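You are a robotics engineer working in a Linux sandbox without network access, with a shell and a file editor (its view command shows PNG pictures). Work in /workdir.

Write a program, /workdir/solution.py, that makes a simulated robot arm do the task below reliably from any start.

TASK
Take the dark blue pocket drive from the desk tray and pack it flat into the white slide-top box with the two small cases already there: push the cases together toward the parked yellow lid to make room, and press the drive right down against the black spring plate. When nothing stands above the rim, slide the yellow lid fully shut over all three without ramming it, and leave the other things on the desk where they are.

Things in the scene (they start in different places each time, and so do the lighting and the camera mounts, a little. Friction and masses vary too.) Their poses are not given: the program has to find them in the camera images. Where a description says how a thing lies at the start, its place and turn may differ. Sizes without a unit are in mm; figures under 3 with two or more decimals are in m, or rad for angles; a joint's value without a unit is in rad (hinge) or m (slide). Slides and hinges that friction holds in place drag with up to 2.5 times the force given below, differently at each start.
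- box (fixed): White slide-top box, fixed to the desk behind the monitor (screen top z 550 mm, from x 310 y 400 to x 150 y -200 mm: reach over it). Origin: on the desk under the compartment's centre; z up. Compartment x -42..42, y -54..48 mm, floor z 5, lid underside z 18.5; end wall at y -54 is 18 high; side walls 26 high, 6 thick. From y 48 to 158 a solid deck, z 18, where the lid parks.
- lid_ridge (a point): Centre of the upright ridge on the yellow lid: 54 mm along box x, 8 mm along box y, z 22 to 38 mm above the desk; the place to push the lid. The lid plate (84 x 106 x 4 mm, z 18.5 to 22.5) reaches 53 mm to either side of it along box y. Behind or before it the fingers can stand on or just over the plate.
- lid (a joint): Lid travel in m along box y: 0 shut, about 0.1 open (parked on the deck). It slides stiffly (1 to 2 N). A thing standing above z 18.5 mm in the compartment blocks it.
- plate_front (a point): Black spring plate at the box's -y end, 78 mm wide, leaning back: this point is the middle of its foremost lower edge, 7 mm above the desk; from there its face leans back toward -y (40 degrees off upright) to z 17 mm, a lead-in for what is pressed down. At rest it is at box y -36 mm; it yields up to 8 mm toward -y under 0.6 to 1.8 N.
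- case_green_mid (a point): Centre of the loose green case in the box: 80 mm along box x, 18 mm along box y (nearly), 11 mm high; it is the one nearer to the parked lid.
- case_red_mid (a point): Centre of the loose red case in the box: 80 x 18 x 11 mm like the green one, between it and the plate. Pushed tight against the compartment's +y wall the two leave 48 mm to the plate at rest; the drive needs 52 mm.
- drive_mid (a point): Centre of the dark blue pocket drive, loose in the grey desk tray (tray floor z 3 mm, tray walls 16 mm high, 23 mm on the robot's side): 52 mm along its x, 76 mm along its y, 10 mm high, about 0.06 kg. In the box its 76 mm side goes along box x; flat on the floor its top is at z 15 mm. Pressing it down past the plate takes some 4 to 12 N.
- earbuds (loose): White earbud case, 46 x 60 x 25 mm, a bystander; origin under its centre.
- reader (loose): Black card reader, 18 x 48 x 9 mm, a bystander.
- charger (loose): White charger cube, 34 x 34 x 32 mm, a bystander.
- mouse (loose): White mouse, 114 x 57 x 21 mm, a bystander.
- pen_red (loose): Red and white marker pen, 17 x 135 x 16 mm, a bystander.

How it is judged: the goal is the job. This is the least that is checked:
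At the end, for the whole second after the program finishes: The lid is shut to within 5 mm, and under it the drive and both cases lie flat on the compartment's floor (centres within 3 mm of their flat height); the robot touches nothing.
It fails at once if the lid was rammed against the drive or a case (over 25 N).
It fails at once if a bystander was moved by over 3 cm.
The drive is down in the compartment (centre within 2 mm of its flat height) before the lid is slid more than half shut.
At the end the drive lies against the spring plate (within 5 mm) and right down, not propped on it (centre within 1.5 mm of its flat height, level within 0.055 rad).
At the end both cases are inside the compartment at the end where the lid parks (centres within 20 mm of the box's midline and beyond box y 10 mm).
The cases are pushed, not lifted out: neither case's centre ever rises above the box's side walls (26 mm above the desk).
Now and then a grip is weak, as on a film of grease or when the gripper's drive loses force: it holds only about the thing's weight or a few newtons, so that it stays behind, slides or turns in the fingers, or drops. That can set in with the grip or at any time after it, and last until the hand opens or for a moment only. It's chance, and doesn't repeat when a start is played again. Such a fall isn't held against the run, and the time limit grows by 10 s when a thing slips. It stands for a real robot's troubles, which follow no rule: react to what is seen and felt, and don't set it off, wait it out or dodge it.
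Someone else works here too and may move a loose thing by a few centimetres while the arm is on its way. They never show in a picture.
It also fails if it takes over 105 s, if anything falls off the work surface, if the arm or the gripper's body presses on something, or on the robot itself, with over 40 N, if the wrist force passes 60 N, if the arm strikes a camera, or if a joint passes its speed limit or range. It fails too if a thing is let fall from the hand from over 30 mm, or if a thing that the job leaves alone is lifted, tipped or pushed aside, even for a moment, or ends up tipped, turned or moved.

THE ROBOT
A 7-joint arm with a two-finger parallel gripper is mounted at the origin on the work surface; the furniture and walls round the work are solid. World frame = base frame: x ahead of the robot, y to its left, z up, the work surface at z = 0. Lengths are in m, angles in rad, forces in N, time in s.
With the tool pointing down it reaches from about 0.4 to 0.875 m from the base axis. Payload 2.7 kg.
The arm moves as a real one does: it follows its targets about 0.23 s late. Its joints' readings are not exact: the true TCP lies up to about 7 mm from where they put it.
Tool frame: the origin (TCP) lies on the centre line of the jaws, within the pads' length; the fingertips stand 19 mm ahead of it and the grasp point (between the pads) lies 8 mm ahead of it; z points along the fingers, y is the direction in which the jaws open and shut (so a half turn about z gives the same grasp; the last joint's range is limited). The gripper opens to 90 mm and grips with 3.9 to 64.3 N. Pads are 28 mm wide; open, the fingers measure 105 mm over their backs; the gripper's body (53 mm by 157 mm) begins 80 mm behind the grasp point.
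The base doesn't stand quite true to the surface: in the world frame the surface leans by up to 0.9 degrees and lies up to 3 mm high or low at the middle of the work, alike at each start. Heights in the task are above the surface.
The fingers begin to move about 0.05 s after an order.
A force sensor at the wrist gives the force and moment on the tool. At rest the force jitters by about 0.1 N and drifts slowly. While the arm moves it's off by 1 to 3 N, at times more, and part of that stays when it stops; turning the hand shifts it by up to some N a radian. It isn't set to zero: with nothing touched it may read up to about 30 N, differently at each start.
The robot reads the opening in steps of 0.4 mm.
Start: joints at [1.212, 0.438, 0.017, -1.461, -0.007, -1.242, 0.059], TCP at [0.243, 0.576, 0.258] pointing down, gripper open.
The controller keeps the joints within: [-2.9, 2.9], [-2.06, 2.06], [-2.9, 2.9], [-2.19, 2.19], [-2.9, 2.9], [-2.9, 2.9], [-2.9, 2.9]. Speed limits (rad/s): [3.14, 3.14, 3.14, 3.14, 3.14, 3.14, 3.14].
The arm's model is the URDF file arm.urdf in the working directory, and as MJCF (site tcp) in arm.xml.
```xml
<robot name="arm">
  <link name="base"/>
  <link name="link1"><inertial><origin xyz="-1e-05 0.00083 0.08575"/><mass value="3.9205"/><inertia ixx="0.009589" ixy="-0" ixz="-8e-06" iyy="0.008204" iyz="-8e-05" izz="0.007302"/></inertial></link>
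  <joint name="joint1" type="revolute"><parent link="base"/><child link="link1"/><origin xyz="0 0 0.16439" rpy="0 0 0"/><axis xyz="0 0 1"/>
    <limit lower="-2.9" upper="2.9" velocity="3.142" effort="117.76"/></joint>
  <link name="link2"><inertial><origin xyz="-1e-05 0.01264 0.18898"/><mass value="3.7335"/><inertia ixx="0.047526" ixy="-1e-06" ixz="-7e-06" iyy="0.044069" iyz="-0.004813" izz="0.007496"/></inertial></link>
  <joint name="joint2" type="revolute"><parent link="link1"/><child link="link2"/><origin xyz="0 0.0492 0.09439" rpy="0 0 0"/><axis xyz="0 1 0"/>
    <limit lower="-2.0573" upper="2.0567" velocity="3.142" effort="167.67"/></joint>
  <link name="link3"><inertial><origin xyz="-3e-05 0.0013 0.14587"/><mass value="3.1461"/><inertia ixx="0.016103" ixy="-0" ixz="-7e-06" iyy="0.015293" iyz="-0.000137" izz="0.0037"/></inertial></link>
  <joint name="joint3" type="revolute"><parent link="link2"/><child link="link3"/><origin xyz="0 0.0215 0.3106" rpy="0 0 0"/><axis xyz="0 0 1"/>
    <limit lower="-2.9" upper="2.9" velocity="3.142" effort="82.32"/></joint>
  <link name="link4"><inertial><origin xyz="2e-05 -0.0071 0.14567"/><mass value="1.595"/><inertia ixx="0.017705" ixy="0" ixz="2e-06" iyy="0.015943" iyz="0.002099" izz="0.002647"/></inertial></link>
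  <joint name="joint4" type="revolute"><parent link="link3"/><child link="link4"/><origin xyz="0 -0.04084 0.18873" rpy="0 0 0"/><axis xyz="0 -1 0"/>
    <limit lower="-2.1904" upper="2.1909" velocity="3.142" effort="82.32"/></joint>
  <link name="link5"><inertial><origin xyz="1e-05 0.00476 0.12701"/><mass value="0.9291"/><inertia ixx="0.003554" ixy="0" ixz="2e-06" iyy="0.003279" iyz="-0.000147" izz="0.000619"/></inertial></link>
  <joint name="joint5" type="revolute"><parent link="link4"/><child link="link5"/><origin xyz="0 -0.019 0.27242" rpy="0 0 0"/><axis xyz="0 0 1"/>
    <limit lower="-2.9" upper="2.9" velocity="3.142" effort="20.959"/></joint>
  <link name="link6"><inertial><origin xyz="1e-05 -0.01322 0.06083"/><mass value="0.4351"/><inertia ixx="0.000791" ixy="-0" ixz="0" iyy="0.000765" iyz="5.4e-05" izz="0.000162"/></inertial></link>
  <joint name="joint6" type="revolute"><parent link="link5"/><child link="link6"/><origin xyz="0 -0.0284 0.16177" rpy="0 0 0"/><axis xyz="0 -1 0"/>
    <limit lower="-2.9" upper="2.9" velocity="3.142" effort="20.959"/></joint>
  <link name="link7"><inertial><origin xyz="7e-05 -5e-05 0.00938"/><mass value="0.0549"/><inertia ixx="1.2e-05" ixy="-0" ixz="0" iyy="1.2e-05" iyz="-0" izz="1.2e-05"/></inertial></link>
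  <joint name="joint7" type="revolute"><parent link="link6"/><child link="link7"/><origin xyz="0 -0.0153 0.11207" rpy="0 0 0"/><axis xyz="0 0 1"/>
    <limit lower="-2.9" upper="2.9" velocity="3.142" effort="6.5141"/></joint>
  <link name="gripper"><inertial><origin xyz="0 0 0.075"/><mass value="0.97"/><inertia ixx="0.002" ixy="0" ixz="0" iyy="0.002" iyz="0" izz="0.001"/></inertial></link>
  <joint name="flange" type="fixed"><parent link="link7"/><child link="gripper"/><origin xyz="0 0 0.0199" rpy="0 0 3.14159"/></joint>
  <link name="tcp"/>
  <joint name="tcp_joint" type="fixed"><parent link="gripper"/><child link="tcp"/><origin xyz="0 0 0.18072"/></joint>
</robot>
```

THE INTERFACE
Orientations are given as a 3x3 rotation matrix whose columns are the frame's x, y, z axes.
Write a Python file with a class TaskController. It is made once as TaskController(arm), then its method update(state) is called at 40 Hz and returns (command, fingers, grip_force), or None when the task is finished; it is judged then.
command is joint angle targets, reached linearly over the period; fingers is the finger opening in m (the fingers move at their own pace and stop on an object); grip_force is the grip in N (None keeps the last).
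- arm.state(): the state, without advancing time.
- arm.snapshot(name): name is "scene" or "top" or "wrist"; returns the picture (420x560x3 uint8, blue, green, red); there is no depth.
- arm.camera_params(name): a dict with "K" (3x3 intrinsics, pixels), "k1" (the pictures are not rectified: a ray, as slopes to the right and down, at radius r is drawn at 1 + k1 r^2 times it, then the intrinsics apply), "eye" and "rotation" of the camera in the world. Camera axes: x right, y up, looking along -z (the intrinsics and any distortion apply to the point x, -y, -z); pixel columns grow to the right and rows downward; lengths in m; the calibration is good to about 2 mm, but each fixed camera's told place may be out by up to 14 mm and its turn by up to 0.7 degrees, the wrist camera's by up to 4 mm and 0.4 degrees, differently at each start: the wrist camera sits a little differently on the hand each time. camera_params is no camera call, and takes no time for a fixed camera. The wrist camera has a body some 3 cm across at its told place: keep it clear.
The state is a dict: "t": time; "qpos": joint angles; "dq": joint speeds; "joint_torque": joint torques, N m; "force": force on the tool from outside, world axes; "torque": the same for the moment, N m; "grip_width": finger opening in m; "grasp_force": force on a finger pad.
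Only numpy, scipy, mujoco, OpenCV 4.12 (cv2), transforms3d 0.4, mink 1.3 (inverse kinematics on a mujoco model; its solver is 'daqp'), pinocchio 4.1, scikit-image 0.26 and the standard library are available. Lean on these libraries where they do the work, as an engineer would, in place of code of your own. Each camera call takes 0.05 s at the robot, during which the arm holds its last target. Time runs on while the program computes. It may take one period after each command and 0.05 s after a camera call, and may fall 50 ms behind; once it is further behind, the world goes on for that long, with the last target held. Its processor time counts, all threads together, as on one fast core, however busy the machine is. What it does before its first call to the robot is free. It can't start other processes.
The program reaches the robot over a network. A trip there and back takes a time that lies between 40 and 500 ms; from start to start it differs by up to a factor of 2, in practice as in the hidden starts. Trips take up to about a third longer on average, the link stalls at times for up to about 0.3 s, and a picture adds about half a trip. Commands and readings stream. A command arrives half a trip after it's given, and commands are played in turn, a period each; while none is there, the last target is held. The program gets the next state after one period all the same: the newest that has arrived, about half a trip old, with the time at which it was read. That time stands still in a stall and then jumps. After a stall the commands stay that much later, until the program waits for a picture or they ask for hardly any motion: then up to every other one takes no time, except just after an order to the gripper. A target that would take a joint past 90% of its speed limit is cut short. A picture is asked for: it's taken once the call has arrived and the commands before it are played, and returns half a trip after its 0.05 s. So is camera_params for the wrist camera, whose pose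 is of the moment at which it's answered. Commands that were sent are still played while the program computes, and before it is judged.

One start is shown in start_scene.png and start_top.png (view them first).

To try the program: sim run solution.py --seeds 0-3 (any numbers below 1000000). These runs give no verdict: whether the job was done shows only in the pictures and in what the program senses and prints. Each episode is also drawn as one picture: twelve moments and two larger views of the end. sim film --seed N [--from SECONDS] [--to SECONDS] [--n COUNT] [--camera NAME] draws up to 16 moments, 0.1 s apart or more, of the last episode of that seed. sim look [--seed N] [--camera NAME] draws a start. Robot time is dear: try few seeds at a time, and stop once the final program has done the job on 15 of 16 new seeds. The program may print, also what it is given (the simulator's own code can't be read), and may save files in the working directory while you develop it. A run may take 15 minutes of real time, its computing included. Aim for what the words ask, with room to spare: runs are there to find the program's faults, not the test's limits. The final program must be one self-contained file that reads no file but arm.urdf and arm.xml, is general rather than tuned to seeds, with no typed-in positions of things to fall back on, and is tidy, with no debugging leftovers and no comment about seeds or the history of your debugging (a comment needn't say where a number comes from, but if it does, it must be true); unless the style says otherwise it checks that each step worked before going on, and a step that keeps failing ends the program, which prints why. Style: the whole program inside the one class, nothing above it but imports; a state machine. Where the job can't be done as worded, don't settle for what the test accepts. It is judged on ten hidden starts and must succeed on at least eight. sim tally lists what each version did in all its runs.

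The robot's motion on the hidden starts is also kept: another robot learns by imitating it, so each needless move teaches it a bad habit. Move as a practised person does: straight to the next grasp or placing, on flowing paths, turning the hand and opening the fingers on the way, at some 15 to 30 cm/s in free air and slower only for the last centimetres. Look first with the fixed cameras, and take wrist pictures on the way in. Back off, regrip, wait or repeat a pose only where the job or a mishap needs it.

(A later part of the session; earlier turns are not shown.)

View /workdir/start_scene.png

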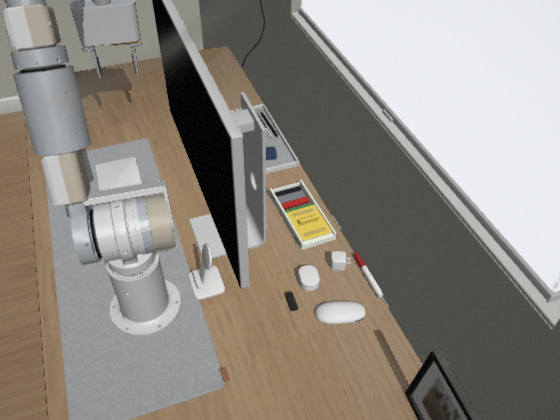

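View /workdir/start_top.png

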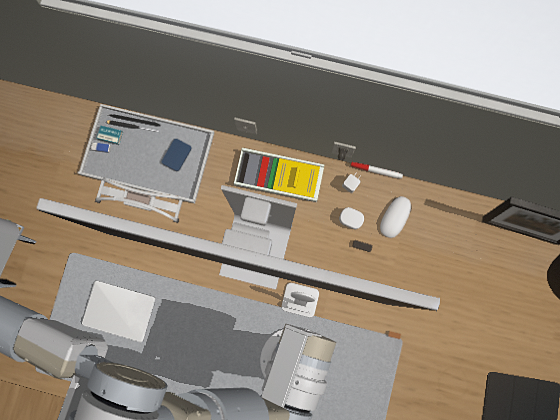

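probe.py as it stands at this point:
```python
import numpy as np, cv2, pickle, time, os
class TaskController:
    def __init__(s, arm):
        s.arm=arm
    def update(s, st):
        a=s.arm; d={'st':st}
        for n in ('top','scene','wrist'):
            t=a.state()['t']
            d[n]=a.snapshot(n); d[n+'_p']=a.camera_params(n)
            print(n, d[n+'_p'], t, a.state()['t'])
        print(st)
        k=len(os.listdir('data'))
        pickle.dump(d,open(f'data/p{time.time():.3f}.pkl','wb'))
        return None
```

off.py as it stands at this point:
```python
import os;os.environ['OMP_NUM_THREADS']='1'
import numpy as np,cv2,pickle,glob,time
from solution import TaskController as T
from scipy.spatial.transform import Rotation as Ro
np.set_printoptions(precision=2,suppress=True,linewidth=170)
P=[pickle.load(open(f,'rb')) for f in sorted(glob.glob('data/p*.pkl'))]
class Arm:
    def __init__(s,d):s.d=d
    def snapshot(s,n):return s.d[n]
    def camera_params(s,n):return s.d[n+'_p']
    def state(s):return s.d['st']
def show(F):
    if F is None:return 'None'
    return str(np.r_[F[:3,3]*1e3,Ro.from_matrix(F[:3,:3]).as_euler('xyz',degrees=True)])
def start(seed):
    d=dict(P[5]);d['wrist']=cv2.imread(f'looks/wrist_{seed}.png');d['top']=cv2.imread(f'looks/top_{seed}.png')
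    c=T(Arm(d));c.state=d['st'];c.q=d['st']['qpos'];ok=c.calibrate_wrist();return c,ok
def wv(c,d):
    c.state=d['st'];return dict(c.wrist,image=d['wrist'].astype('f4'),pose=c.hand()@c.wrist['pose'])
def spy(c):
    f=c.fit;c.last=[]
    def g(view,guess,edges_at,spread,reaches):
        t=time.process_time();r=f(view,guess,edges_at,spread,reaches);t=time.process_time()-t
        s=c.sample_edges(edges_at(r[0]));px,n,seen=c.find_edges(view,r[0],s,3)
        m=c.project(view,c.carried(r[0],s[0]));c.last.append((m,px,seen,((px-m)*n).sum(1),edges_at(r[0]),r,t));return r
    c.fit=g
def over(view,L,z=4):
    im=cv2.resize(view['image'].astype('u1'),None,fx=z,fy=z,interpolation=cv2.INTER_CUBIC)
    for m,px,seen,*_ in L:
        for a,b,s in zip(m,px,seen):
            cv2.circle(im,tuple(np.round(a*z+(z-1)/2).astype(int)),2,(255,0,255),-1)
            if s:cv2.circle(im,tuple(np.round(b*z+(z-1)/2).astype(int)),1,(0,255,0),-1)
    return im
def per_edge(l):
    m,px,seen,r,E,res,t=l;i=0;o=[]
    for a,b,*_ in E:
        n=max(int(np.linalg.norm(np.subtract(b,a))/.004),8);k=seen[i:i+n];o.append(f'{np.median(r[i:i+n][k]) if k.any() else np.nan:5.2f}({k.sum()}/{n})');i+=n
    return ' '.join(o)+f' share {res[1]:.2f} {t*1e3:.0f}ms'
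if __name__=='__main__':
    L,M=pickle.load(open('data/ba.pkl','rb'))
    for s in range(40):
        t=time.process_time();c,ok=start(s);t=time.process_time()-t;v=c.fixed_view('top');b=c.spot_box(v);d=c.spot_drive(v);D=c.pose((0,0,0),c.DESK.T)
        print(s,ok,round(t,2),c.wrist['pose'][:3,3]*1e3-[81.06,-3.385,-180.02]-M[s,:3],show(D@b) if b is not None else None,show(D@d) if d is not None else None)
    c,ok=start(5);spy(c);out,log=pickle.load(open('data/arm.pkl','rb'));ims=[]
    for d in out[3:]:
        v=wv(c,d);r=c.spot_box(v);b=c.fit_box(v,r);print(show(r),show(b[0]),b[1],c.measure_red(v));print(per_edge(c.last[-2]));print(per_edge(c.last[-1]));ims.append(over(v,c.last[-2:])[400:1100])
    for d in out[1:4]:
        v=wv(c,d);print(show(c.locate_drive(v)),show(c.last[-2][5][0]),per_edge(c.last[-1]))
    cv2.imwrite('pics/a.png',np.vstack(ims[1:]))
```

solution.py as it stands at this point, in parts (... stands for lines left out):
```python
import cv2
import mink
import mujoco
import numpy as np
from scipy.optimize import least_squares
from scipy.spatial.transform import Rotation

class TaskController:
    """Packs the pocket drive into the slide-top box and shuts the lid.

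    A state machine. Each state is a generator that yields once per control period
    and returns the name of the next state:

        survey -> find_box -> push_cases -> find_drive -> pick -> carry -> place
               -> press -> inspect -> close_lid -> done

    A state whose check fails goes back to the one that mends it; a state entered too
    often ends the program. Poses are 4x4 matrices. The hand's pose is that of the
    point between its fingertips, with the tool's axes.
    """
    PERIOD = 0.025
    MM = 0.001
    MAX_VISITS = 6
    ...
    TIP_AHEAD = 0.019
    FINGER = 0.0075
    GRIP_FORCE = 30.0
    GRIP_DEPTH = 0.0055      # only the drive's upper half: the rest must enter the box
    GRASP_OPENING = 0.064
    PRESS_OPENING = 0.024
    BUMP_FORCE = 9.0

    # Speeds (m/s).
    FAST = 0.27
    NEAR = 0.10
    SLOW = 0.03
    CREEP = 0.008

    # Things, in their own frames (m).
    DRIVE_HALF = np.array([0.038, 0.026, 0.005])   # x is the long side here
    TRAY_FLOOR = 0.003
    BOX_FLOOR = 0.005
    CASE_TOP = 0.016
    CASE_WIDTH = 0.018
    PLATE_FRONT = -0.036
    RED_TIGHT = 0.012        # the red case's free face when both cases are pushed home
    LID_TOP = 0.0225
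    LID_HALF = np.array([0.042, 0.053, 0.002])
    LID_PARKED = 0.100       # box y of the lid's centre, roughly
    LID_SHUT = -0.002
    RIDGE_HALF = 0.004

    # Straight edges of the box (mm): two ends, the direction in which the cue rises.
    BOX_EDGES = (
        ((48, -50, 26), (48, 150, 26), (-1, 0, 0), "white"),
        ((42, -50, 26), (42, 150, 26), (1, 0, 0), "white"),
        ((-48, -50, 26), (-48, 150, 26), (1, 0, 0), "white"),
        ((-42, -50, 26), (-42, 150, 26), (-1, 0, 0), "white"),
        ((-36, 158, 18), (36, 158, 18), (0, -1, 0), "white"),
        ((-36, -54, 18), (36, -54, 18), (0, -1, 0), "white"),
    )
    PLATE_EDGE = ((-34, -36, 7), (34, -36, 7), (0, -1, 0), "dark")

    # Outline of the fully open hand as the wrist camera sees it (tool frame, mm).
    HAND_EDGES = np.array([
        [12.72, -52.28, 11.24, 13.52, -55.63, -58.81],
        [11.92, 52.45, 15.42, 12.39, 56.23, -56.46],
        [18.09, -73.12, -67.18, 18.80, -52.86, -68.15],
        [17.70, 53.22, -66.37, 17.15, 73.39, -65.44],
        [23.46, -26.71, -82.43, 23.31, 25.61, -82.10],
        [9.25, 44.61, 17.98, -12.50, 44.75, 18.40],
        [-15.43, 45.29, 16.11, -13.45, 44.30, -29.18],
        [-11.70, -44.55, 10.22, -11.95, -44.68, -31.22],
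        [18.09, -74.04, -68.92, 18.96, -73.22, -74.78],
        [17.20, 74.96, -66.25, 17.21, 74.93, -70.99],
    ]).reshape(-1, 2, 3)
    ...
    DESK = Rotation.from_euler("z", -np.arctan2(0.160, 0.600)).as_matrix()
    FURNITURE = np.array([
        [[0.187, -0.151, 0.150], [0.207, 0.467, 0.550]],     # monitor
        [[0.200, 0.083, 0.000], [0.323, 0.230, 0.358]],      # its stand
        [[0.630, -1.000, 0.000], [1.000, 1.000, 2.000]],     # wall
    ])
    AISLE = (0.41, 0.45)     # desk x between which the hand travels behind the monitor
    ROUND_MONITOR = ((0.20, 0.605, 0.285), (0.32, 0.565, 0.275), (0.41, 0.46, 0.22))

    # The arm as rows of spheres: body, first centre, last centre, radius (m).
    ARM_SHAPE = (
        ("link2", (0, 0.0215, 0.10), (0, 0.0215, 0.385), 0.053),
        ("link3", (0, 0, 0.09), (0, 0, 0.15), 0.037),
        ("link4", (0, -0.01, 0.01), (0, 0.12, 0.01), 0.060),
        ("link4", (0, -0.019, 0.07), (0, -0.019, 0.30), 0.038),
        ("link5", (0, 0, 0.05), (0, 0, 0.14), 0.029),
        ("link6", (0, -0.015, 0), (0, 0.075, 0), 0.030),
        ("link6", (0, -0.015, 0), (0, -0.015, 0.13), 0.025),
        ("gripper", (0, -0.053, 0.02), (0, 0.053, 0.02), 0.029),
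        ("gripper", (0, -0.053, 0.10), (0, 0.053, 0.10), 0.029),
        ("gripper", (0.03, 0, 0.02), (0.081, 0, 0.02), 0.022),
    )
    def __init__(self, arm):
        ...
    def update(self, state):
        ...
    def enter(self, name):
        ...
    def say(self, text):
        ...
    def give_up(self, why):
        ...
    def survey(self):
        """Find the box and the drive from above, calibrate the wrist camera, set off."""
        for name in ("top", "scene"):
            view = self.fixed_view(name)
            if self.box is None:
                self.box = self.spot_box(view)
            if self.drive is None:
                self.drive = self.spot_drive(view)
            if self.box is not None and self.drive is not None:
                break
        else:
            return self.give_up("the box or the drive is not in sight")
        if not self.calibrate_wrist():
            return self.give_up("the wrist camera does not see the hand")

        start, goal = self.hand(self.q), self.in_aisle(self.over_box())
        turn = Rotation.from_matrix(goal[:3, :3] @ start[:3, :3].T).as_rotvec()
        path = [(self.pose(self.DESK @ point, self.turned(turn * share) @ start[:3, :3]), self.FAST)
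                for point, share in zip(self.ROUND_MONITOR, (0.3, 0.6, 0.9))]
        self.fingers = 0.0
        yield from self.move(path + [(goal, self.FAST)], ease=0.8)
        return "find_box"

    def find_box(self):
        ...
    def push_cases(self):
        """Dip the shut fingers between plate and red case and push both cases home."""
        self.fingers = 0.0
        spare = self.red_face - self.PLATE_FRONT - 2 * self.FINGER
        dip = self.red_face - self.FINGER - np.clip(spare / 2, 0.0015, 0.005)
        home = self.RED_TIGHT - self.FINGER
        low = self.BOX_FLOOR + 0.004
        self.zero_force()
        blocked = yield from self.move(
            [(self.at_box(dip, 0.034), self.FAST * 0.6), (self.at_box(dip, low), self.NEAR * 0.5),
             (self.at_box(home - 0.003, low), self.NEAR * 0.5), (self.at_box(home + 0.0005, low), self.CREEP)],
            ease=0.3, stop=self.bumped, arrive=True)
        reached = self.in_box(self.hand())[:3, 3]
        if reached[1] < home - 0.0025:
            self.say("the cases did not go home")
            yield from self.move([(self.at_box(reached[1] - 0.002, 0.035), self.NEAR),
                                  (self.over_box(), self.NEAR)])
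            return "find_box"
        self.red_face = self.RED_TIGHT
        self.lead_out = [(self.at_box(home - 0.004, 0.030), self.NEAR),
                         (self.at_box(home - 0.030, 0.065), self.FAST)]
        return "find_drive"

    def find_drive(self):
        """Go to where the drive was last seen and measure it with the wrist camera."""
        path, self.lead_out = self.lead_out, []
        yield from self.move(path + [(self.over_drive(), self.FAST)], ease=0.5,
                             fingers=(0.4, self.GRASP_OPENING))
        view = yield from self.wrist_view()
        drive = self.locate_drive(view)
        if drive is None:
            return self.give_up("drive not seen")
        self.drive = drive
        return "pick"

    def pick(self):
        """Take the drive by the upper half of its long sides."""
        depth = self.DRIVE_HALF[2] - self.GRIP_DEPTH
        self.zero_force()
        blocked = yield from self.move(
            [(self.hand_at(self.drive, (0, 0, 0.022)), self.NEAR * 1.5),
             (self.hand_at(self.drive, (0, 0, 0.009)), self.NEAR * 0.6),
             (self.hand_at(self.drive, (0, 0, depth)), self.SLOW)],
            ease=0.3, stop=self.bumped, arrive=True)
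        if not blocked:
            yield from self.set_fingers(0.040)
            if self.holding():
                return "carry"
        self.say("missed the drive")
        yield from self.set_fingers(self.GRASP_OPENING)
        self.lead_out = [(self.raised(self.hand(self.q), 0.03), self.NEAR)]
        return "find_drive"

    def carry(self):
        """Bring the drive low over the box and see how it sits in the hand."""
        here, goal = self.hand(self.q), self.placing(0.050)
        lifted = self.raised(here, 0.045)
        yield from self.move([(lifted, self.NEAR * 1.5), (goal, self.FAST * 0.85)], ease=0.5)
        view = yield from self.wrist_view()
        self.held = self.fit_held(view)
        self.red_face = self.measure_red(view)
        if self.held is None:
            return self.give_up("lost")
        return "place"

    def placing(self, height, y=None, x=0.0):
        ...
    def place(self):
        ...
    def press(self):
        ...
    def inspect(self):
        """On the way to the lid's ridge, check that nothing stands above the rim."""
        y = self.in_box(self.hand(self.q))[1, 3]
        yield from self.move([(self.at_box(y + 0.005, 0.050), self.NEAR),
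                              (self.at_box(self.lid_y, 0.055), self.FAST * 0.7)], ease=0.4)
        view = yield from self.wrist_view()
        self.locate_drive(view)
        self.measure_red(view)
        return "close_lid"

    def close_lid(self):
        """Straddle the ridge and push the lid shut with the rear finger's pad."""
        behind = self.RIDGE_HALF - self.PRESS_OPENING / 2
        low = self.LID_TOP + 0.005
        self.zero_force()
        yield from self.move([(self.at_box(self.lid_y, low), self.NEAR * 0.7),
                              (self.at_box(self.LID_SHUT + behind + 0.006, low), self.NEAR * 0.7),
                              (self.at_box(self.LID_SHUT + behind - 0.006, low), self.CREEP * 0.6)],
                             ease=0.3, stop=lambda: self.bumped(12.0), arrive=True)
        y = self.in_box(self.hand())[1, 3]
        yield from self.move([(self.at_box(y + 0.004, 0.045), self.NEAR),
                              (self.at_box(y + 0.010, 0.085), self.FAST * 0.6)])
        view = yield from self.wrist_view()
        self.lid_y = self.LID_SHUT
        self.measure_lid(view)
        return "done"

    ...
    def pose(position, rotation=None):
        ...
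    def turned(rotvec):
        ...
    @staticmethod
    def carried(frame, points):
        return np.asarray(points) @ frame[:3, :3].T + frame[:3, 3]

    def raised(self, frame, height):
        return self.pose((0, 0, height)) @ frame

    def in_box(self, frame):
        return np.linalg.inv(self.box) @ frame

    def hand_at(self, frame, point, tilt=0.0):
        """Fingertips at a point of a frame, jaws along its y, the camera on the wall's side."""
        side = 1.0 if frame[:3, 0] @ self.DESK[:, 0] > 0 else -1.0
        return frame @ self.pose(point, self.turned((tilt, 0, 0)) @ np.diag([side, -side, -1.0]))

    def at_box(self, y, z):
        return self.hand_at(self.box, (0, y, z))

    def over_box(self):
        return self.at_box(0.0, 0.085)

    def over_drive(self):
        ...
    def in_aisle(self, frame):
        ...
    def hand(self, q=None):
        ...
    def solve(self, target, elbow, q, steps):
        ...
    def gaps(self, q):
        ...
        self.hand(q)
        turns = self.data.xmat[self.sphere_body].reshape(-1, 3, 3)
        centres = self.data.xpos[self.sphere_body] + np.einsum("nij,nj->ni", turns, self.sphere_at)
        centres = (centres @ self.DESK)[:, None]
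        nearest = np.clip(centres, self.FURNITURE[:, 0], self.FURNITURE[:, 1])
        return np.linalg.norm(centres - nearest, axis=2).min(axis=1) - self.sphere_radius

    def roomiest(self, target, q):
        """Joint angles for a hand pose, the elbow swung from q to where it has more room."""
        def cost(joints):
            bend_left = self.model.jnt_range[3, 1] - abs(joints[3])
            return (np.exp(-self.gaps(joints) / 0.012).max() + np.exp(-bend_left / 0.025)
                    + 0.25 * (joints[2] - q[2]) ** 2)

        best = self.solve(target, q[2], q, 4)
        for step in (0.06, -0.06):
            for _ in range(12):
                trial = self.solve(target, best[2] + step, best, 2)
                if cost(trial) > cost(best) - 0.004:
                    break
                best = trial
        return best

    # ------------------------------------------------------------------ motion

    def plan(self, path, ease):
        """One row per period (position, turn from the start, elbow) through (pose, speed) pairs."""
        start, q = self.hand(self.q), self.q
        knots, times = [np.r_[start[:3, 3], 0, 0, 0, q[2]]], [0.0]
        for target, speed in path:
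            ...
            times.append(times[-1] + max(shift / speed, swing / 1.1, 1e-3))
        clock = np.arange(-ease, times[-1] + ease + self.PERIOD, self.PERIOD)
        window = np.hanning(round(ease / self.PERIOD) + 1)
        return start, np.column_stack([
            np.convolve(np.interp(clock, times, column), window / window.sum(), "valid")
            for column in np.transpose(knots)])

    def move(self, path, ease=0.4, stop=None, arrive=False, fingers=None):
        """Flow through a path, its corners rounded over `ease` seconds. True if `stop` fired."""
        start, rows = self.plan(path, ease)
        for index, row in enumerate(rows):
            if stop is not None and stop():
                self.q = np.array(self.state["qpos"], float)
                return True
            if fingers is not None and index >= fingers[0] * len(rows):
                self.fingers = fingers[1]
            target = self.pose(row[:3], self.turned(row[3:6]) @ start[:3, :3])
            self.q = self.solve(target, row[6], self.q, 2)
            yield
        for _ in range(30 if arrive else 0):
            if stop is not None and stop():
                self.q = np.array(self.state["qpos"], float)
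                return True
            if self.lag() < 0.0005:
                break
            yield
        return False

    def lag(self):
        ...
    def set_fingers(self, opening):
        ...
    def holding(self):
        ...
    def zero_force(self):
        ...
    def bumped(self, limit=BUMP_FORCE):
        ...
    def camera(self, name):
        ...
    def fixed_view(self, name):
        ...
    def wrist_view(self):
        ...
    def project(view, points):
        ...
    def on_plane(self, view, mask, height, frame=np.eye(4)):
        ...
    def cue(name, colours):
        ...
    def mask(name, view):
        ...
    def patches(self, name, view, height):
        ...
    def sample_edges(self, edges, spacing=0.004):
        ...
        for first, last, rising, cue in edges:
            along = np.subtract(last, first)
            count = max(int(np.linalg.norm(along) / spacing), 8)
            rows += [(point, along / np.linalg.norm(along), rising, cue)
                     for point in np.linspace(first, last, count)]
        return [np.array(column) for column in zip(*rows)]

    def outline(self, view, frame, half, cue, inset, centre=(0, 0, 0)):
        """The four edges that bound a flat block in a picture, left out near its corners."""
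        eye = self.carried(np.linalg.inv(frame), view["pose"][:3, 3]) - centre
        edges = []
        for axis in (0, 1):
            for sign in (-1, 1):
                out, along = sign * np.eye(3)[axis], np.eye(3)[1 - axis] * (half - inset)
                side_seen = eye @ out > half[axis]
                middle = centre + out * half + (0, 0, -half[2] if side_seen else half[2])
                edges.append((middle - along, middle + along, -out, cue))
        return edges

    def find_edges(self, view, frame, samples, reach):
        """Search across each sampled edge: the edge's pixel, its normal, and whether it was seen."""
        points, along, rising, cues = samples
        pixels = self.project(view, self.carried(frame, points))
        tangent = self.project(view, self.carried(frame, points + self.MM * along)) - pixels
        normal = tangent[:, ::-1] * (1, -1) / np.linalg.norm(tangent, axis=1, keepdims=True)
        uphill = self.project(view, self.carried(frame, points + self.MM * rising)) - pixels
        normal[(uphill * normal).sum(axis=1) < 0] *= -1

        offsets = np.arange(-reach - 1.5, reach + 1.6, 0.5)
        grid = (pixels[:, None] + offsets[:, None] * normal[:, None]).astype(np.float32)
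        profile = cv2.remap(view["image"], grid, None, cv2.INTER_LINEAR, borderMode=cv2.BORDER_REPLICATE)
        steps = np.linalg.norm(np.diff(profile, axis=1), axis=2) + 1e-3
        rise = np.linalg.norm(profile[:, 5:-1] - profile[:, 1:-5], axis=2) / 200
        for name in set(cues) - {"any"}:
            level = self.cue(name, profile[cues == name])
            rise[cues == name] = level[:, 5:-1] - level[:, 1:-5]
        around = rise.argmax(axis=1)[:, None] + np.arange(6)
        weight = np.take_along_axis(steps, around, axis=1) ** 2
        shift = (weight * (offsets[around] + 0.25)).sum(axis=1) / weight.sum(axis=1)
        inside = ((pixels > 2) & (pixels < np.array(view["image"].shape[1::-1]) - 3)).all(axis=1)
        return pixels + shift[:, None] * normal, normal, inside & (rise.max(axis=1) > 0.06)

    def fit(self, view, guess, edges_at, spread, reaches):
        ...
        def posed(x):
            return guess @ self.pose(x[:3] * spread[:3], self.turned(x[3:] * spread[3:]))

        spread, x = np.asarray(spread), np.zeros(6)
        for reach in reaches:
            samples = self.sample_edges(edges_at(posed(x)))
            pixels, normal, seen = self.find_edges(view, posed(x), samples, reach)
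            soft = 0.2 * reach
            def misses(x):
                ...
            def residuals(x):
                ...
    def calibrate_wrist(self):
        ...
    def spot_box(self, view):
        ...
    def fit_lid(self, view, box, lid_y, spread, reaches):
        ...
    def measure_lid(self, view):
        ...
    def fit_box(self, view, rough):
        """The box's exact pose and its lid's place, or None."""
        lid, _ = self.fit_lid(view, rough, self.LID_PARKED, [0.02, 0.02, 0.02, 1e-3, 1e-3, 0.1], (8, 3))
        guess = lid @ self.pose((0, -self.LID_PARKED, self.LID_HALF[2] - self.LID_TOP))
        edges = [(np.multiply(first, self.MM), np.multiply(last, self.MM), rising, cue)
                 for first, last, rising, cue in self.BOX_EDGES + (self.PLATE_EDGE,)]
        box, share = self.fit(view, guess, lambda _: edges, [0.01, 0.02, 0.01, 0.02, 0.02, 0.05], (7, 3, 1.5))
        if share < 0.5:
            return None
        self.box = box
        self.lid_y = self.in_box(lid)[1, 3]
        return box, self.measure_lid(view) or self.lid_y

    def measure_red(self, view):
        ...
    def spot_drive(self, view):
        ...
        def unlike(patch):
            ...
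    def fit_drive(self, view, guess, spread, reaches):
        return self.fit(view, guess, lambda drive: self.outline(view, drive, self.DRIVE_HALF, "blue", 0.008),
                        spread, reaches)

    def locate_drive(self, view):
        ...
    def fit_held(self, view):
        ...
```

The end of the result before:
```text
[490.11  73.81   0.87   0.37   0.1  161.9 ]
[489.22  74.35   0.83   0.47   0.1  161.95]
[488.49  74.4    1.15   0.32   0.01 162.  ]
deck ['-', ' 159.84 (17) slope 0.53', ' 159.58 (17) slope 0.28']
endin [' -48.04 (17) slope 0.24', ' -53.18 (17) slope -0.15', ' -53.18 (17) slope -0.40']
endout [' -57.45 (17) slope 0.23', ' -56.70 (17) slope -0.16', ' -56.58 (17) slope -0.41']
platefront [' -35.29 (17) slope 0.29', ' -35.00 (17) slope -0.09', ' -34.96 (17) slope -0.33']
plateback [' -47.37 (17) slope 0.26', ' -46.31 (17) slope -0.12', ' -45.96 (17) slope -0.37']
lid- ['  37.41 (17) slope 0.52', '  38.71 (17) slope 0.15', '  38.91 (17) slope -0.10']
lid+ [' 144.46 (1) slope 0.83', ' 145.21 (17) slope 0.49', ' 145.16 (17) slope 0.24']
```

```bash
cd /workdir; python - <<'E'
s=open('solution.py').read()
def R(a,b):
    global s
    assert s.count(a)==1,a
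    s=s.replace(a,b)
R("LID_PARKED = 0.100","LID_PARKED = 0.095")
R('''        ((-36, -54, 18), (36, -54, 18), (0, -1, 0), "white"),
    )
    PLATE_EDGE = ((-34, -36, 7), (34, -36, 7), (0, -1, 0), "dark")
''','''        ((-34, -36, 7), (34, -36, 7), (0, -1, 0), "dark"),
        ((-34, -47.2, 16), (34, -47.2, 16), (0, 1, 0), "dark"),
    )
''')
R("self.BOX_EDGES + (self.PLATE_EDGE,)]",'''self.BOX_EDGES]
        across = self.sample_edges(edges[4:])
        guess = max((guess @ self.pose((0, shift, 0)) for shift in np.arange(-0.02, 0.02, 0.002)),
                    key=lambda box: np.clip(self.find_edges(view, box, across, 1.5)[2], 0, 0.2).sum())''')
R("(7, 3, 1.5))","(3.5, 2, 1.5))")
R("inside & (rise.max(axis=1) > 0.06)","inside * rise.max(axis=1)")
R("and whether it was seen","and its strength")
R("""            pixels, normal, seen = self.find_edges(view, posed(x), samples, reach)
""","""            pixels, normal, strength = self.find_edges(view, posed(x), samples, reach)
            seen = strength > 0.06
""")
R('''    def outline(self, view, frame, half, cue, inset, centre=(0, 0, 0)):
        """The four edges that bound a flat block in a picture, left out near its corners."""
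        eye = self.carried(np.linalg.inv(frame), view["pose"][:3, 3]) - centre
''','''    def outline(self, view, frame, half, cue, inset, fillet=0.0):
        """The four edges that bound a flat block in a picture, left out near its corners."""
        eye = self.carried(np.linalg.inv(frame), view["pose"][:3, 3])
''')
R('''                side_seen = eye @ out > half[axis]
                middle = centre + out * half + (0, 0, -half[2] if side_seen else half[2])
''','''                slant = np.arctan2(half[axis] - eye @ out, eye[2])
                middle = (out * (half[axis] - fillet * (1 - np.cos(slant)))
                          + (0, 0, np.sign(slant) * (half[2] - fillet) + fillet * np.sin(slant)))
''')
R('''lambda drive: self.outline(view, drive, self.DRIVE_HALF, "blue", 0.008),
                        spread''','''lambda drive: self.outline(view, drive, self.DRIVE_HALF, "blue", 0.008, self.DRIVE_FILLET),
                        spread''')
R("    TRAY_FLOOR =","    DRIVE_FILLET = 0.0015\n    TRAY_FLOOR =")
open('solution.py','w').write(s)
E
sed -i 's/px,n,seen=c.find_edges(view,r\[0\],s,3)/px,n,seen=c.find_edges(view,r[0],s,3);seen=seen>.06/' off.py
cat > devtail.py <<'E'

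import pickle, time
def show(F):
    if F is None: return 'None'
    return ' '.join(f'{x:.1f}' for x in np.r_[F[:3,3]*1e3,Rotation.from_matrix(F[:3,:3]).as_euler('xyz',degrees=True)])
Base = TaskController
class TaskController(Base):
    def __init__(s, arm):
        super().__init__(arm); s.log=[]; s.views=[]; s.phase='survey'; s.mingap=1; s.tag=f'{time.time():.3f}'
    def update(s, st):
        r=super().update(st)
        s.log.append((s.phase,s.q.copy(),s.fingers,st))
        if r is None:
            print('log',s.tag, {k:v for k,v in s.visits.items() if v>1})
            pickle.dump((s.log,s.views,s.box,s.wrist),open(f'data/r{s.tag}.pkl','wb'))
        return r
    def enter(s, name):
        h=s.in_box(s.hand()) if s.box is not None else None
        x={'find_box':lambda:f'box {show(s.pose((0,0,0),s.DESK.T)@s.box)} lid {s.lid_y*1e3:.1f} red {s.red_face}','find_drive':lambda:'drive '+show(s.in_box(s.drive)),'survey':lambda:'drive '+show(s.in_box(s.drive)),'carry':lambda:f'held {show(s.held)} red {s.red_face}','close_lid':lambda:f'lid {s.lid_y}','inspect':lambda:'drive '+show(s.in_box(s.drive))+f' red {s.red_face}'}.get(s.phase,lambda:'hand '+show(h)+f" w {s.state['grip_width']*1e3:.1f} F {np.round(s.state['force']-s.force_zero,1)}")()
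        print(f"{s.state['t']:5.1f} {s.phase}->{name} {x}")
        s.phase=name; super().enter(name)
    def wrist_view(s):
        v=yield from super().wrist_view()
        s.views.append((s.phase,dict(v,image=v['image'].astype('u1')),s.state)); return v
E
cat > touchtail.py <<'E'

Dev = TaskController
class TaskController(Dev):
    def touch(s, frame, x, y, z):
        yield from s.move([(s.hand_at(frame,(x,y,z+.02)),.1),(s.hand_at(frame,(x,y,z+.004)),.05)],arrive=True)
        for i in range(12): yield
        s.zero_force(); n=len(s.log)
        yield from s.move([(s.hand_at(frame,(x,y,z-.006)),.003)],stop=lambda:s.bumped(6))
        I=np.linalg.inv(frame)
        print('touch',z*1e3,[(round((I@s.hand(l[1]))[2,3]*1e3,2).item(),round((I@s.hand(l[3]['qpos']))[2,3]*1e3,2).item(),round((l[3]['force']-s.force_zero)[2],1).item()) for l in s.log[-24::3]])
        yield from s.move([(s.hand_at(frame,(x,y,z+.025)),.05)])
    def push_cases(s):
        yield from s.touch(s.box,0,(s.red_face-.036)/2,.005)
        return (yield from super().push_cases())
    def pick(s):
        s.fingers=.02
        yield from s.touch(s.drive,0,0,.005)
        yield from s.set_fingers(.064)
        yield from s.wrist_view()
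        return (yield from super().pick())
E
cat > o3.py <<'E'
from off import *
c,ok=start(5);spy(c);out,log=pickle.load(open('data/arm.pkl','rb'))
for d in out[3:]:
    v=wv(c,d);r=c.spot_box(v);b=c.fit_box(v,r);print(show(r),show(b[0]),b[1],c.measure_red(v));print(per_edge(c.last[-2]))
for d in out[1:4]:
    v=wv(c,d);print(show(c.locate_drive(v)),show(c.last[-2][5][0]),per_edge(c.last[-1]))
D=c.pose((0,0,0),c.DESK)
def sim(g,name):
    Q=[];t=time.process_time();e=0
    try:
        while 1:
            next(g);Q.append(c.q);c.state=dict(c.state,qpos=c.q,grip_width=c.fingers)
    except StopIteration: pass
    Q=np.array(Q);G=np.array([c.gaps(q) for q in Q]);i,j=np.unravel_index(G.argmin(),G.shape)
    return f'{name} T{len(Q)/40:.1f} gap {G.min()*1e3:.0f}({j//12}@{i/len(Q):.1f}) q3 {Q[-1,2]:.2f} q4 {Q[:,3].min():.2f} v{np.abs(np.diff(Q,axis=0)).max()*40:.1f}|'
for (bu,bv,by),(du,dv,dy) in [((.435,.21,0),(.42,.45,0)),((.41,.15,-10),(.39,.51,30)),((.41,.27,8),(.46,.52,-45)),((.46,.15,8),(.39,.38,45)),((.46,.27,-8),(.46,.39,0)),((.41,.21,-10),(.37,.54,0))]:
    c,ok=start(5)
    c.box=D@c.pose((bu,bv,0),c.turned((0,0,np.radians(180+by))));c.drive=D@c.pose((du,dv,.008),c.turned((0,0,np.radians(dy))));c.red_face=-.005
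    def nv():
        return None
        yield
    c.wrist_view=nv;c.locate_drive=lambda v:c.drive;c.fit_held=lambda v:np.eye(4);c.measure_red=c.measure_lid=lambda v:0.012;c.holding=lambda:True
    print(bu,bv,du,dv,*[sim(getattr(c,n)(),n) for n in 'survey push_cases find_drive pick carry place press inspect close_lid'.split()],sep='\n  ' if 0 else ' ')
E
python o3.py
```

```text
[492.08  77.52   0.     0.     0.   161.77] [490.07  73.38   1.23   0.26   0.12 161.86] 0.09149771696729991 -0.005115731411941582
 0.17(48/50)  0.09(48/50)  0.27(42/50)  0.07(42/50)   nan(0/18) -0.09(17/17) -0.69(17/17) share 0.82 25ms
[490.83  77.91   0.     0.     0.   161.81] [489.16  73.26   1.52   0.67   0.6  162.02] 0.09080226782676157 -0.0018434589320393837
 0.29(50/50)  0.17(50/50)  0.22(50/50)  0.29(48/50)  0.00(18/18)  0.02(17/17) -0.04(17/17) share 0.92 17ms
[490.13  78.19   0.     0.     0.   161.83] [488.31  72.98   1.78   0.22   0.39 161.97] 0.09056490019362137 -0.0018773282837451783
 0.25(44/50)  0.13(45/50)  0.14(50/50)  0.27(49/50) -0.08(18/18)  0.16(17/17)  0.06(17/17) share 0.89 20ms
[530.8  387.86  10.11   1.19   4.12 150.61] [459.65 -12.85  22.8    0.23   0.39 161.96]  0.01(9/9)  0.01(9/9) -0.01(15/15)  0.02(15/15) share 1.00 12ms
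[529.96 387.36   7.9    0.15   0.44 150.43] [530.05 387.28   8.66   1.73   2.12 150.35]  0.05(9/9)  0.09(9/9) -0.08(15/15) -0.13(15/15) share 1.00 4ms
[528.79 387.91   6.28   0.12   0.45 150.13] [528.8  387.87   6.33  -0.52   0.88 150.03]  0.03(9/9)  0.06(9/9) -0.04(15/15) -0.06(15/15) share 1.00 4ms
0.435 0.21 0.42 0.45 survey T3.4 gap 34(3@0.8) q3 0.08 q4 -2.02 v0.5| push_cases T2.0 gap 21(0@1.0) q3 0.08 q4 -2.07 v0.3| find_drive T1.7 gap 21(0@0.0) q3 0.26 q4 -2.07 v0.5| pick T1.1 gap 11(0@1.0) q3 0.20 q4 -1.74 v0.3| carry T1.8 gap 11(0@0.0) q3 0.20 q4 -2.07 v0.6| place T1.1 gap 21(0@1.0) q3 0.20 q4 -2.09 v0.1| press T2.5 gap 18(0@1.0) q3 0.20 q4 -2.09 v0.8| inspect T1.4 gap 18(0@0.0) q3 0.02 q4 -2.11 v0.6| close_lid T5.5 gap 29(0@0.1) q3 0.14 q4 -2.12 v0.3|
0.41 0.15 0.39 0.51 survey T3.6 gap 19(3@1.0) q3 -0.04 q4 -2.10 v0.6| push_cases T2.0 gap 18(3@0.1) q3 -0.04 q4 -2.16 v0.4| find_drive T2.1 gap 18(3@0.6) q3 0.38 q4 -2.16 v0.5| pick T1.1 gap 6(0@1.0) q3 0.32 q4 -1.69 v0.3| carry T2.4 gap 6(0@0.0) q3 -0.11 q4 -2.12 v0.4| place T1.1 gap 19(3@0.2) q3 -0.11 q4 -2.14 v0.1| press T2.5 gap 17(3@0.2) q3 -0.11 q4 -2.14 v1.0| inspect T1.4 gap 10(3@0.8) q3 -0.58 q4 -2.12 v1.0| close_lid T5.5 gap 10(3@0.1) q3 -0.10 q4 -2.13 v0.4|
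0.41 0.27 0.46 0.52 survey T3.2 gap 26(3@1.0) q3 0.32 q4 -2.04 v0.6| push_cases T2.0 gap 13(0@1.0) q3 0.38 q4 -2.12 v0.4| find_drive T1.8 gap 13(0@0.0) q3 0.08 q4 -2.12 v1.1| pick T1.1 gap -3(2@0.9) q3 0.08 q4 -1.47 v0.3| carry T1.9 gap -3(2@0.0) q3 0.32 q4 -2.08 v1.3| place T1.1 gap 24(0@1.0) q3 0.32 q4 -2.10 v0.1| press T2.5 gap 22(0@1.0) q3 0.32 q4 -2.10 v0.7| inspect T1.4 gap 22(0@0.0) q3 0.14 q4 -2.11 v0.7| close_lid T5.5 gap 27(3@0.9) q3 0.50 q4 -2.13 v0.7|
0.46 0.15 0.39 0.38 survey T3.6 gap 39(3@0.8) q3 0.02 q4 -2.02 v0.5| push_cases T2.0 gap 14(0@1.0) q3 -0.22 q4 -2.02 v0.7| find_drive T1.8 gap 14(0@0.0) q3 0.50 q4 -2.00 v0.8| pick T1.1 gap 14(0@1.0) q3 0.38 q4 -1.97 v0.5| carry T1.8 gap 14(0@0.0) q3 0.08 q4 -2.04 v0.4| place T1.1 gap 9(0@0.9) q3 0.08 q4 -2.05 v0.1| press T2.5 gap 9(0@0.0) q3 0.08 q4 -2.05 v0.9| inspect T1.4 gap 11(0@0.0) q3 -0.04 q4 -2.05 v0.4| close_lid T5.5 gap 5(0@0.1) q3 -0.22 q4 -2.04 v0.3|
0.46 0.27 0.46 0.39 survey T3.2 gap 39(3@0.8) q3 0.08 q4 -1.91 v0.6| push_cases T2.0 gap 20(0@0.5) q3 -0.10 q4 -1.91 v0.5| find_drive T1.3 gap 20(0@0.0) q3 0.02 q4 -1.90 v0.4| pick T1.1 gap 18(0@0.9) q3 -0.04 q4 -1.72 v0.3| carry T1.3 gap 18(0@0.0) q3 -0.04 q4 -1.91 v0.5| place T1.1 gap 23(0@0.9) q3 -0.04 q4 -1.92 v0.1| press T2.5 gap 18(0@1.0) q3 -0.04 q4 -1.92 v0.7| inspect T1.4 gap 18(0@0.0) q3 0.02 q4 -2.03 v0.4| close_lid T5.5 gap 28(0@0.1) q3 -0.04 q4 -2.05 v0.3|
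0.41 0.21 0.37 0.54 survey T3.4 gap 22(3@1.0) q3 0.20 q4 -2.09 v0.6| push_cases T2.0 gap 16(4@1.0) q3 0.20 q4 -2.15 v0.3| find_drive T2.0 gap 15(3@1.0) q3 0.44 q4 -2.15 v0.5| pick T1.1 gap 4(0@1.0) q3 0.38 q4 -1.67 v0.3| carry T2.2 gap 4(0@0.0) q3 0.12 q4 -2.12 v0.6| place T1.1 gap 21(3@0.2) q3 0.12 q4 -2.14 v0.1| press T2.5 gap 22(3@0.2) q3 0.12 q4 -2.14 v0.7| inspect T1.4 gap 6(3@1.0) q3 -0.29 q4 -2.14 v0.8| close_lid T5.5 gap 6(3@0.0) q3 0.19 q4 -2.15 v0.4|
```

```bash
cd /workdir; python - <<'E'
s=open('solution.py').read()
def R(a,b):
    global s
    assert s.count(a)==1,a
    s=s.replace(a,b)
i=s.index("    def roomiest");j=s.index("    # ------------------------------------------------------------------ motion")
s=s[:i]+'''    def roomiest(self, target, leans=(0.0,)):
        """The elbow swing, and the lean about the jaws' axis, that leave most room at a hand pose."""
        def cost(q, lean):
            bend_left = self.model.jnt_range[3, 1] - abs(q[3])
            return (np.exp(-self.gaps(q) / 0.012).max() + np.exp(-bend_left / 0.025)
                    + 0.15 * (q[2] - self.q[2]) ** 2 + 1.5 * abs(lean))

        choices, q = [], self.q
        for lean in leans:
            goal = self.leaned(target, lean)
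            q = self.solve(goal, q[2], q, 4)
            least = cost(q, lean)
            for step in (0.05, -0.05):
                for _ in range(14):
                    trial = self.solve(goal, q[2] + step, q, 2)
                    if cost(trial, lean) >= least:
                        break
                    q, least = trial, cost(trial, lean)
            choices.append((least, q[2], lean))
        return min(choices)[1:]

'''+s[j:]
i=s.index("    def plan(");j=s.index("        clock = ")
s=s[:i]+'''    def plan(self, path, ease, elbow):
        """One row per period (position, turn from the start, elbow) through (pose, speed) pairs."""
        start = self.hand(self.q)
        poses = [start] + [target for target, _ in path]
        places = np.array([target[:3, 3] for target in poses])
        turns = Rotation.from_matrix([target[:3, :3] @ start[:3, :3].T for target in poses]).as_rotvec()
        lengths = np.linalg.norm(np.diff(places, axis=0), axis=1) + 1e-6
        progress = np.r_[0, np.cumsum(lengths)] / lengths.sum()
        knots = np.column_stack([places, turns, self.q[2] + progress * (elbow - self.q[2])])
        swings = np.linalg.norm(np.diff(knots[:, 3:], axis=0), axis=1)
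        times = np.r_[0, np.cumsum(np.maximum(lengths / [speed for _, speed in path], swings / self.TURN_RATE))]
'''+s[j:]
R("stop=None, arrive=False, fingers=None)","elbow=None, stop=None, arrive=False, fingers=None)")
R("self.plan(path, ease)\n","self.plan(path, ease, self.q[2] if elbow is None else elbow)\n")
R("    CREEP = 0.008\n","    CREEP = 0.008\n    TURN_RATE = 1.1\n")
R("    def in_box(self, frame):",'''    def leaned(self, hand, lean):
        return hand @ self.pose((0, 0, 0), self.turned((0, lean, 0)))

    def in_box(self, frame):''')
R("yield from self.move(path + [(goal, self.FAST)], ease=0.8)","elbow, _ = self.roomiest(self.in_aisle(self.at_box(0, self.BOX_FLOOR)))\n        yield from self.move(path + [(goal, self.FAST)], ease=0.8, elbow=elbow)")
R("""        yield from self.move(path + [(self.over_drive(), self.FAST)], ease=0.5,
""","""        elbow, _ = self.roomiest(self.hand_at(self.drive, (0, 0, 0)))
        yield from self.move(path + [(self.over_drive(), self.FAST)], ease=0.5, elbow=elbow,
""")
R("""        self.zero_force()
        blocked = yield from self.move(
            [(self.hand_at(self.drive, (0, 0, 0.022)), self.NEAR * 1.5),
             (self.hand_at(self.drive, (0, 0, 0.009)), self.NEAR * 0.6),
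             (self.hand_at(self.drive, (0, 0, depth)), self.SLOW)],
            ease=0.3, stop=self.bumped, arrive=True)
""","""        elbow, lean = self.roomiest(self.hand_at(self.drive, (0, 0, depth)), (0, 0.05, -0.05))
        path = [(self.leaned(self.hand_at(self.drive, (0, 0, z)), lean), speed)
                for z, speed in ((0.022, self.NEAR * 1.5), (0.009, self.NEAR * 0.6), (depth, self.SLOW))]
        self.zero_force()
        blocked = yield from self.move(path, ease=0.3, elbow=elbow, stop=self.bumped, arrive=True)
""")
R("(goal, self.FAST * 0.85)], ease=0.5)","(goal, self.FAST * 0.85)], ease=0.5,\n                             elbow=self.roomiest(self.placing(self.CASE_TOP))[0])")
R("""            ease=0.3, stop=self.bumped, arrive=True)
        reached""","""            ease=0.3, elbow=self.roomiest(self.at_box(0, low))[0], stop=self.bumped, arrive=True)
        reached""")
R("""        yield from self.move([(self.at_box(y + 0.005, 0.050), self.NEAR),
                              (self.at_box(self.lid_y, 0.055), self.FAST * 0.7)], ease=0.4)
""","""        elbow, self.lean = self.roomiest(self.at_box(self.lid_y, self.LID_TOP), (0, -0.05, -0.10, 0.05))
        yield from self.move([(self.at_box(y + 0.005, 0.050), self.NEAR),
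                              (self.at_box(self.lid_y, 0.055, self.lean), self.FAST * 0.7)], ease=0.4, elbow=elbow)
""")
R("""    def at_box(self, y, z):
        return self.hand_at(self.box, (0, y, z))""","""    def at_box(self, y, z, lean=0.0):
        return self.leaned(self.hand_at(self.box, (0, y, z)), lean)""")
R("(self.lid_y, low)","(self.lid_y, low, self.lean)")
R("0.006, low), self.NEAR","0.006, low, self.lean), self.NEAR")
R("0.006, low), self.CREEP","0.006, low, self.lean), self.CREEP")
R("ease=0.3, stop=lambda: self.bumped(12.0)","ease=0.3, elbow=self.roomiest(self.at_box(0, low, self.lean))[0], stop=lambda: self.bumped(12.0)")
R("0.004, 0.045)","0.004, 0.045, self.lean)")
R("0.010, 0.085)","0.010, 0.085, self.lean)")
open('solution.py','w').write(s)
E
python o3.py | tail -6; cat solution.py devtail.py touchtail.py > dev.py
```

```text
0.435 0.21 0.42 0.45 survey T3.4 gap 30(3@0.8) q3 -0.08 q4 -1.98 v0.5| push_cases T2.0 gap 26(3@0.2) q3 -0.08 q4 -2.03 v0.3| find_drive T1.7 gap 22(3@1.0) q3 0.17 q4 -2.03 v0.6| pick T1.1 gap 15(0@1.0) q3 0.17 q4 -1.73 v0.3| carry T1.8 gap 15(0@0.0) q3 -0.08 q4 -2.01 v0.8| place T1.1 gap 31(3@0.3) q3 -0.08 q4 -2.03 v0.1| press T2.5 gap 26(3@0.3) q3 -0.08 q4 -2.03 v0.9| inspect T1.4 gap 25(3@0.3) q3 -0.23 q4 -2.06 v0.5| close_lid T5.5 gap 31(3@0.0) q3 0.07 q4 -2.08 v0.3|
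0.41 0.15 0.39 0.51 survey T3.6 gap 17(3@1.0) q3 -0.18 q4 -2.08 v0.6| push_cases T2.0 gap 15(3@0.2) q3 -0.18 q4 -2.13 v0.4| find_drive T2.1 gap 11(3@0.7) q3 0.27 q4 -2.13 v0.5| pick T1.1 gap 10(3@0.4) q3 0.27 q4 -1.68 v0.3| carry T2.4 gap 6(3@0.2) q3 -0.21 q4 -2.10 v0.4| place T1.1 gap 17(3@0.2) q3 -0.21 q4 -2.12 v0.1| press T2.5 gap 15(3@0.2) q3 -0.21 q4 -2.12 v1.0| inspect T1.4 gap 13(3@0.4) q3 -0.46 q4 -2.10 v0.6| close_lid T5.5 gap 20(3@0.0) q3 -0.11 q4 -2.12 v0.4|
0.41 0.27 0.46 0.52 survey T3.2 gap 22(3@1.0) q3 0.17 q4 -2.01 v0.6| push_cases T2.0 gap 20(3@0.2) q3 0.22 q4 -2.08 v0.3| find_drive T1.8 gap 17(0@1.0) q3 0.12 q4 -2.08 v1.3| pick T1.1 gap -2(2@0.9) q3 0.12 q4 -1.48 v0.3| carry T1.9 gap -2(2@0.0) q3 0.17 q4 -2.05 v1.4| place T1.1 gap 25(3@0.0) q3 0.17 q4 -2.06 v0.1| press T2.5 gap 20(3@0.4) q3 0.17 q4 -2.06 v0.8| inspect T1.4 gap 18(3@0.4) q3 0.02 q4 -2.09 v0.5| close_lid T5.5 gap 25(3@0.0) q3 0.32 q4 -2.11 v0.3|
0.46 0.15 0.39 0.38 survey T3.6 gap 28(3@0.8) q3 -0.48 q4 -1.93 v0.5| push_cases T2.0 gap 17(0@1.0) q3 -0.53 q4 -1.93 v0.4| find_drive T1.7 gap -34(3@1.0) q3 -0.53 q4 -1.93 v0.5| pick T1.1 gap -38(3@0.3) q3 -0.53 q4 -1.77 v0.3| carry T1.8 gap -38(3@0.0) q3 -0.58 q4 -1.90 v0.5| place T1.1 gap 18(0@0.9) q3 -0.58 q4 -1.91 v0.1| press T2.5 gap 16(3@1.0) q3 -0.58 q4 -1.91 v0.9| inspect T1.4 gap 16(3@0.0) q3 -0.33 q4 -2.01 v0.6| close_lid T5.5 gap 13(0@0.1) q3 -0.18 q4 -2.04 v0.3|
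0.46 0.27 0.46 0.39 survey T3.2 gap 32(3@0.8) q3 -0.13 q4 -1.87 v0.6| push_cases T2.0 gap 24(0@0.5) q3 -0.18 q4 -1.88 v0.3| find_drive T1.3 gap 25(0@0.0) q3 -0.08 q4 -1.88 v0.4| pick T1.1 gap 19(3@1.0) q3 -0.08 q4 -1.71 v0.3| carry T1.3 gap 19(3@0.0) q3 -0.23 q4 -1.87 v0.5| place T1.1 gap 29(3@0.7) q3 -0.23 q4 -1.88 v0.1| press T2.5 gap 23(3@1.0) q3 -0.23 q4 -1.88 v0.7| inspect T1.4 gap 23(3@0.0) q3 -0.18 q4 -1.99 v0.3| close_lid T5.5 gap 31(0@0.8) q3 -0.13 q4 -2.01 v0.3|
0.41 0.21 0.37 0.54 survey T3.4 gap 18(3@1.0) q3 -0.03 q4 -2.05 v0.6| push_cases T2.0 gap 16(3@0.2) q3 0.02 q4 -2.11 v0.3| find_drive T2.0 gap 9(3@0.9) q3 0.37 q4 -2.11 v0.5| pick T1.1 gap 6(0@1.0) q3 0.37 q4 -1.66 v0.3| carry T2.2 gap 5(3@0.2) q3 0.06 q4 -2.11 v0.6| place T1.1 gap 19(3@0.2) q3 0.06 q4 -2.12 v0.1| press T2.5 gap 20(3@0.2) q3 0.06 q4 -2.12 v0.8| inspect T1.4 gap 17(3@0.4) q3 -0.20 q4 -2.09 v0.7| close_lid T5.5 gap 27(3@0.0) q3 -0.05 q4 -2.10 v0.3|
```

```bash
cd /workdir; python - <<'E'
s=open('solution.py').read()
def R(a,b):
    global s
    assert s.count(a)==1,a
    s=s.replace(a,b)
i=s.index("        choices, q = [], self.q");j=s.index("        return min(choices)")
s=s[:i]+'''        choices = []
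        for lean in leans:
            goal = self.leaned(target, lean)
            q = self.solve(goal, self.ELBOW_SWINGS[0], self.q, 4)
            for elbow in self.ELBOW_SWINGS:
                q = self.solve(goal, elbow, q, 1)
                choices.append((cost(q, lean), q[2], lean))
'''+s[j:]
R("    ROUND_MONITOR =","    ELBOW_SWINGS = np.arange(-0.3, 0.51, 0.05)\n    ROUND_MONITOR =")
R("        progress = np.r_[0, np.cumsum(lengths)] / lengths.sum()\n","        strides = np.linalg.norm(np.diff(places, axis=0) * (1, 1, 0.2), axis=1) + 1e-6\n        progress = np.r_[0, np.cumsum(strides)] / strides.sum()\n")
open('solution.py','w').write(s)
E
echo 't=time.process_time();c.roomiest(c.over_box());print(time.process_time()-t)' >> o3.py
python o3.py | tail -7; cat solution.py devtail.py touchtail.py > dev.py
```

```text
0.435 0.21 0.42 0.45 survey T3.4 gap 29(3@0.8) q3 -0.10 q4 -1.98 v0.5| push_cases T2.0 gap 26(3@0.2) q3 -0.05 q4 -2.04 v0.3| find_drive T1.7 gap 21(3@1.0) q3 0.15 q4 -2.04 v0.6| pick T1.1 gap 17(0@1.0) q3 0.15 q4 -1.73 v0.3| carry T1.8 gap 17(0@0.0) q3 -0.10 q4 -2.01 v0.8| place T1.1 gap 31(3@0.3) q3 -0.10 q4 -2.02 v0.1| press T2.5 gap 25(3@0.3) q3 -0.10 q4 -2.02 v0.9| inspect T1.4 gap 25(3@0.3) q3 -0.25 q4 -2.05 v0.5| close_lid T5.5 gap 30(3@0.2) q3 0.05 q4 -2.07 v0.3|
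0.41 0.15 0.39 0.51 survey T3.6 gap 18(3@1.0) q3 -0.15 q4 -2.08 v0.6| push_cases T2.0 gap 16(3@0.2) q3 -0.15 q4 -2.13 v0.4| find_drive T2.1 gap 10(3@0.8) q3 0.25 q4 -2.13 v0.5| pick T1.1 gap 8(3@0.5) q3 0.25 q4 -1.68 v0.3| carry T2.4 gap 8(3@0.1) q3 -0.20 q4 -2.11 v0.4| place T1.1 gap 17(3@0.2) q3 -0.20 q4 -2.12 v0.1| press T2.5 gap 15(3@0.2) q3 -0.20 q4 -2.12 v1.0| inspect T1.4 gap 15(3@0.3) q3 -0.30 q4 -2.09 v0.6| close_lid T5.5 gap 27(0@0.1) q3 -0.20 q4 -2.10 v0.3|
0.41 0.27 0.46 0.52 survey T3.2 gap 23(3@1.0) q3 0.20 q4 -2.02 v0.6| push_cases T2.0 gap 21(3@0.2) q3 0.20 q4 -2.08 v0.3| find_drive T1.8 gap 19(0@1.0) q3 0.10 q4 -2.08 v1.3| pick T1.1 gap -2(2@0.9) q3 0.10 q4 -1.48 v0.3| carry T1.9 gap -2(2@0.0) q3 0.20 q4 -2.05 v1.4| place T1.1 gap 26(3@0.0) q3 0.20 q4 -2.07 v0.1| press T2.5 gap 21(3@0.4) q3 0.20 q4 -2.07 v0.8| inspect T1.4 gap 21(3@0.4) q3 0.05 q4 -2.09 v0.5| close_lid T5.5 gap 25(3@0.9) q3 0.30 q4 -2.11 v0.3|
0.46 0.15 0.39 0.38 survey T3.6 gap 33(3@0.8) q3 -0.30 q4 -1.96 v0.5| push_cases T2.0 gap 14(0@1.0) q3 -0.30 q4 -1.98 v0.3| find_drive T1.7 gap 14(0@0.0) q3 0.30 q4 -1.98 v0.7| pick T1.1 gap 16(3@0.2) q3 0.30 q4 -1.96 v0.3| carry T1.8 gap 15(3@0.2) q3 -0.25 q4 -1.98 v0.5| place T1.1 gap 17(0@0.9) q3 -0.25 q4 -1.98 v0.1| press T2.5 gap 17(0@0.0) q3 -0.25 q4 -1.98 v0.9| inspect T1.4 gap 22(0@0.0) q3 -0.25 q4 -2.03 v0.4| close_lid T5.5 gap 13(0@0.1) q3 -0.20 q4 -2.04 v0.3|
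0.46 0.27 0.46 0.39 survey T3.2 gap 32(3@0.8) q3 -0.15 q4 -1.87 v0.6| push_cases T2.0 gap 25(0@0.5) q3 -0.20 q4 -1.88 v0.3| find_drive T1.3 gap 26(0@0.0) q3 -0.05 q4 -1.88 v0.4| pick T1.1 gap 19(0@0.9) q3 -0.05 q4 -1.72 v0.3| carry T1.3 gap 19(0@0.0) q3 -0.20 q4 -1.87 v0.6| place T1.1 gap 31(3@0.6) q3 -0.20 q4 -1.89 v0.1| press T2.5 gap 25(3@1.0) q3 -0.20 q4 -1.89 v0.7| inspect T1.4 gap 25(3@0.0) q3 -0.20 q4 -1.99 v0.3| close_lid T5.5 gap 30(3@0.9) q3 -0.15 q4 -2.00 v0.3|
0.41 0.21 0.37 0.54 survey T3.4 gap 18(3@1.0) q3 -0.00 q4 -2.05 v0.6| push_cases T2.0 gap 17(3@0.2) q3 -0.00 q4 -2.11 v0.3| find_drive T2.0 gap 7(3@0.9) q3 0.35 q4 -2.11 v0.5| pick T1.1 gap 7(3@0.2) q3 0.35 q4 -1.66 v0.3| carry T2.2 gap 6(3@0.2) q3 0.05 q4 -2.11 v0.6| place T1.1 gap 19(3@0.2) q3 0.05 q4 -2.12 v0.1| press T2.5 gap 19(3@0.2) q3 0.05 q4 -2.12 v0.8| inspect T1.4 gap 18(3@0.4) q3 -0.20 q4 -2.08 v0.7| close_lid T5.5 gap 27(3@0.0) q3 -0.05 q4 -2.10 v0.3|
0.0071975120000002946
```

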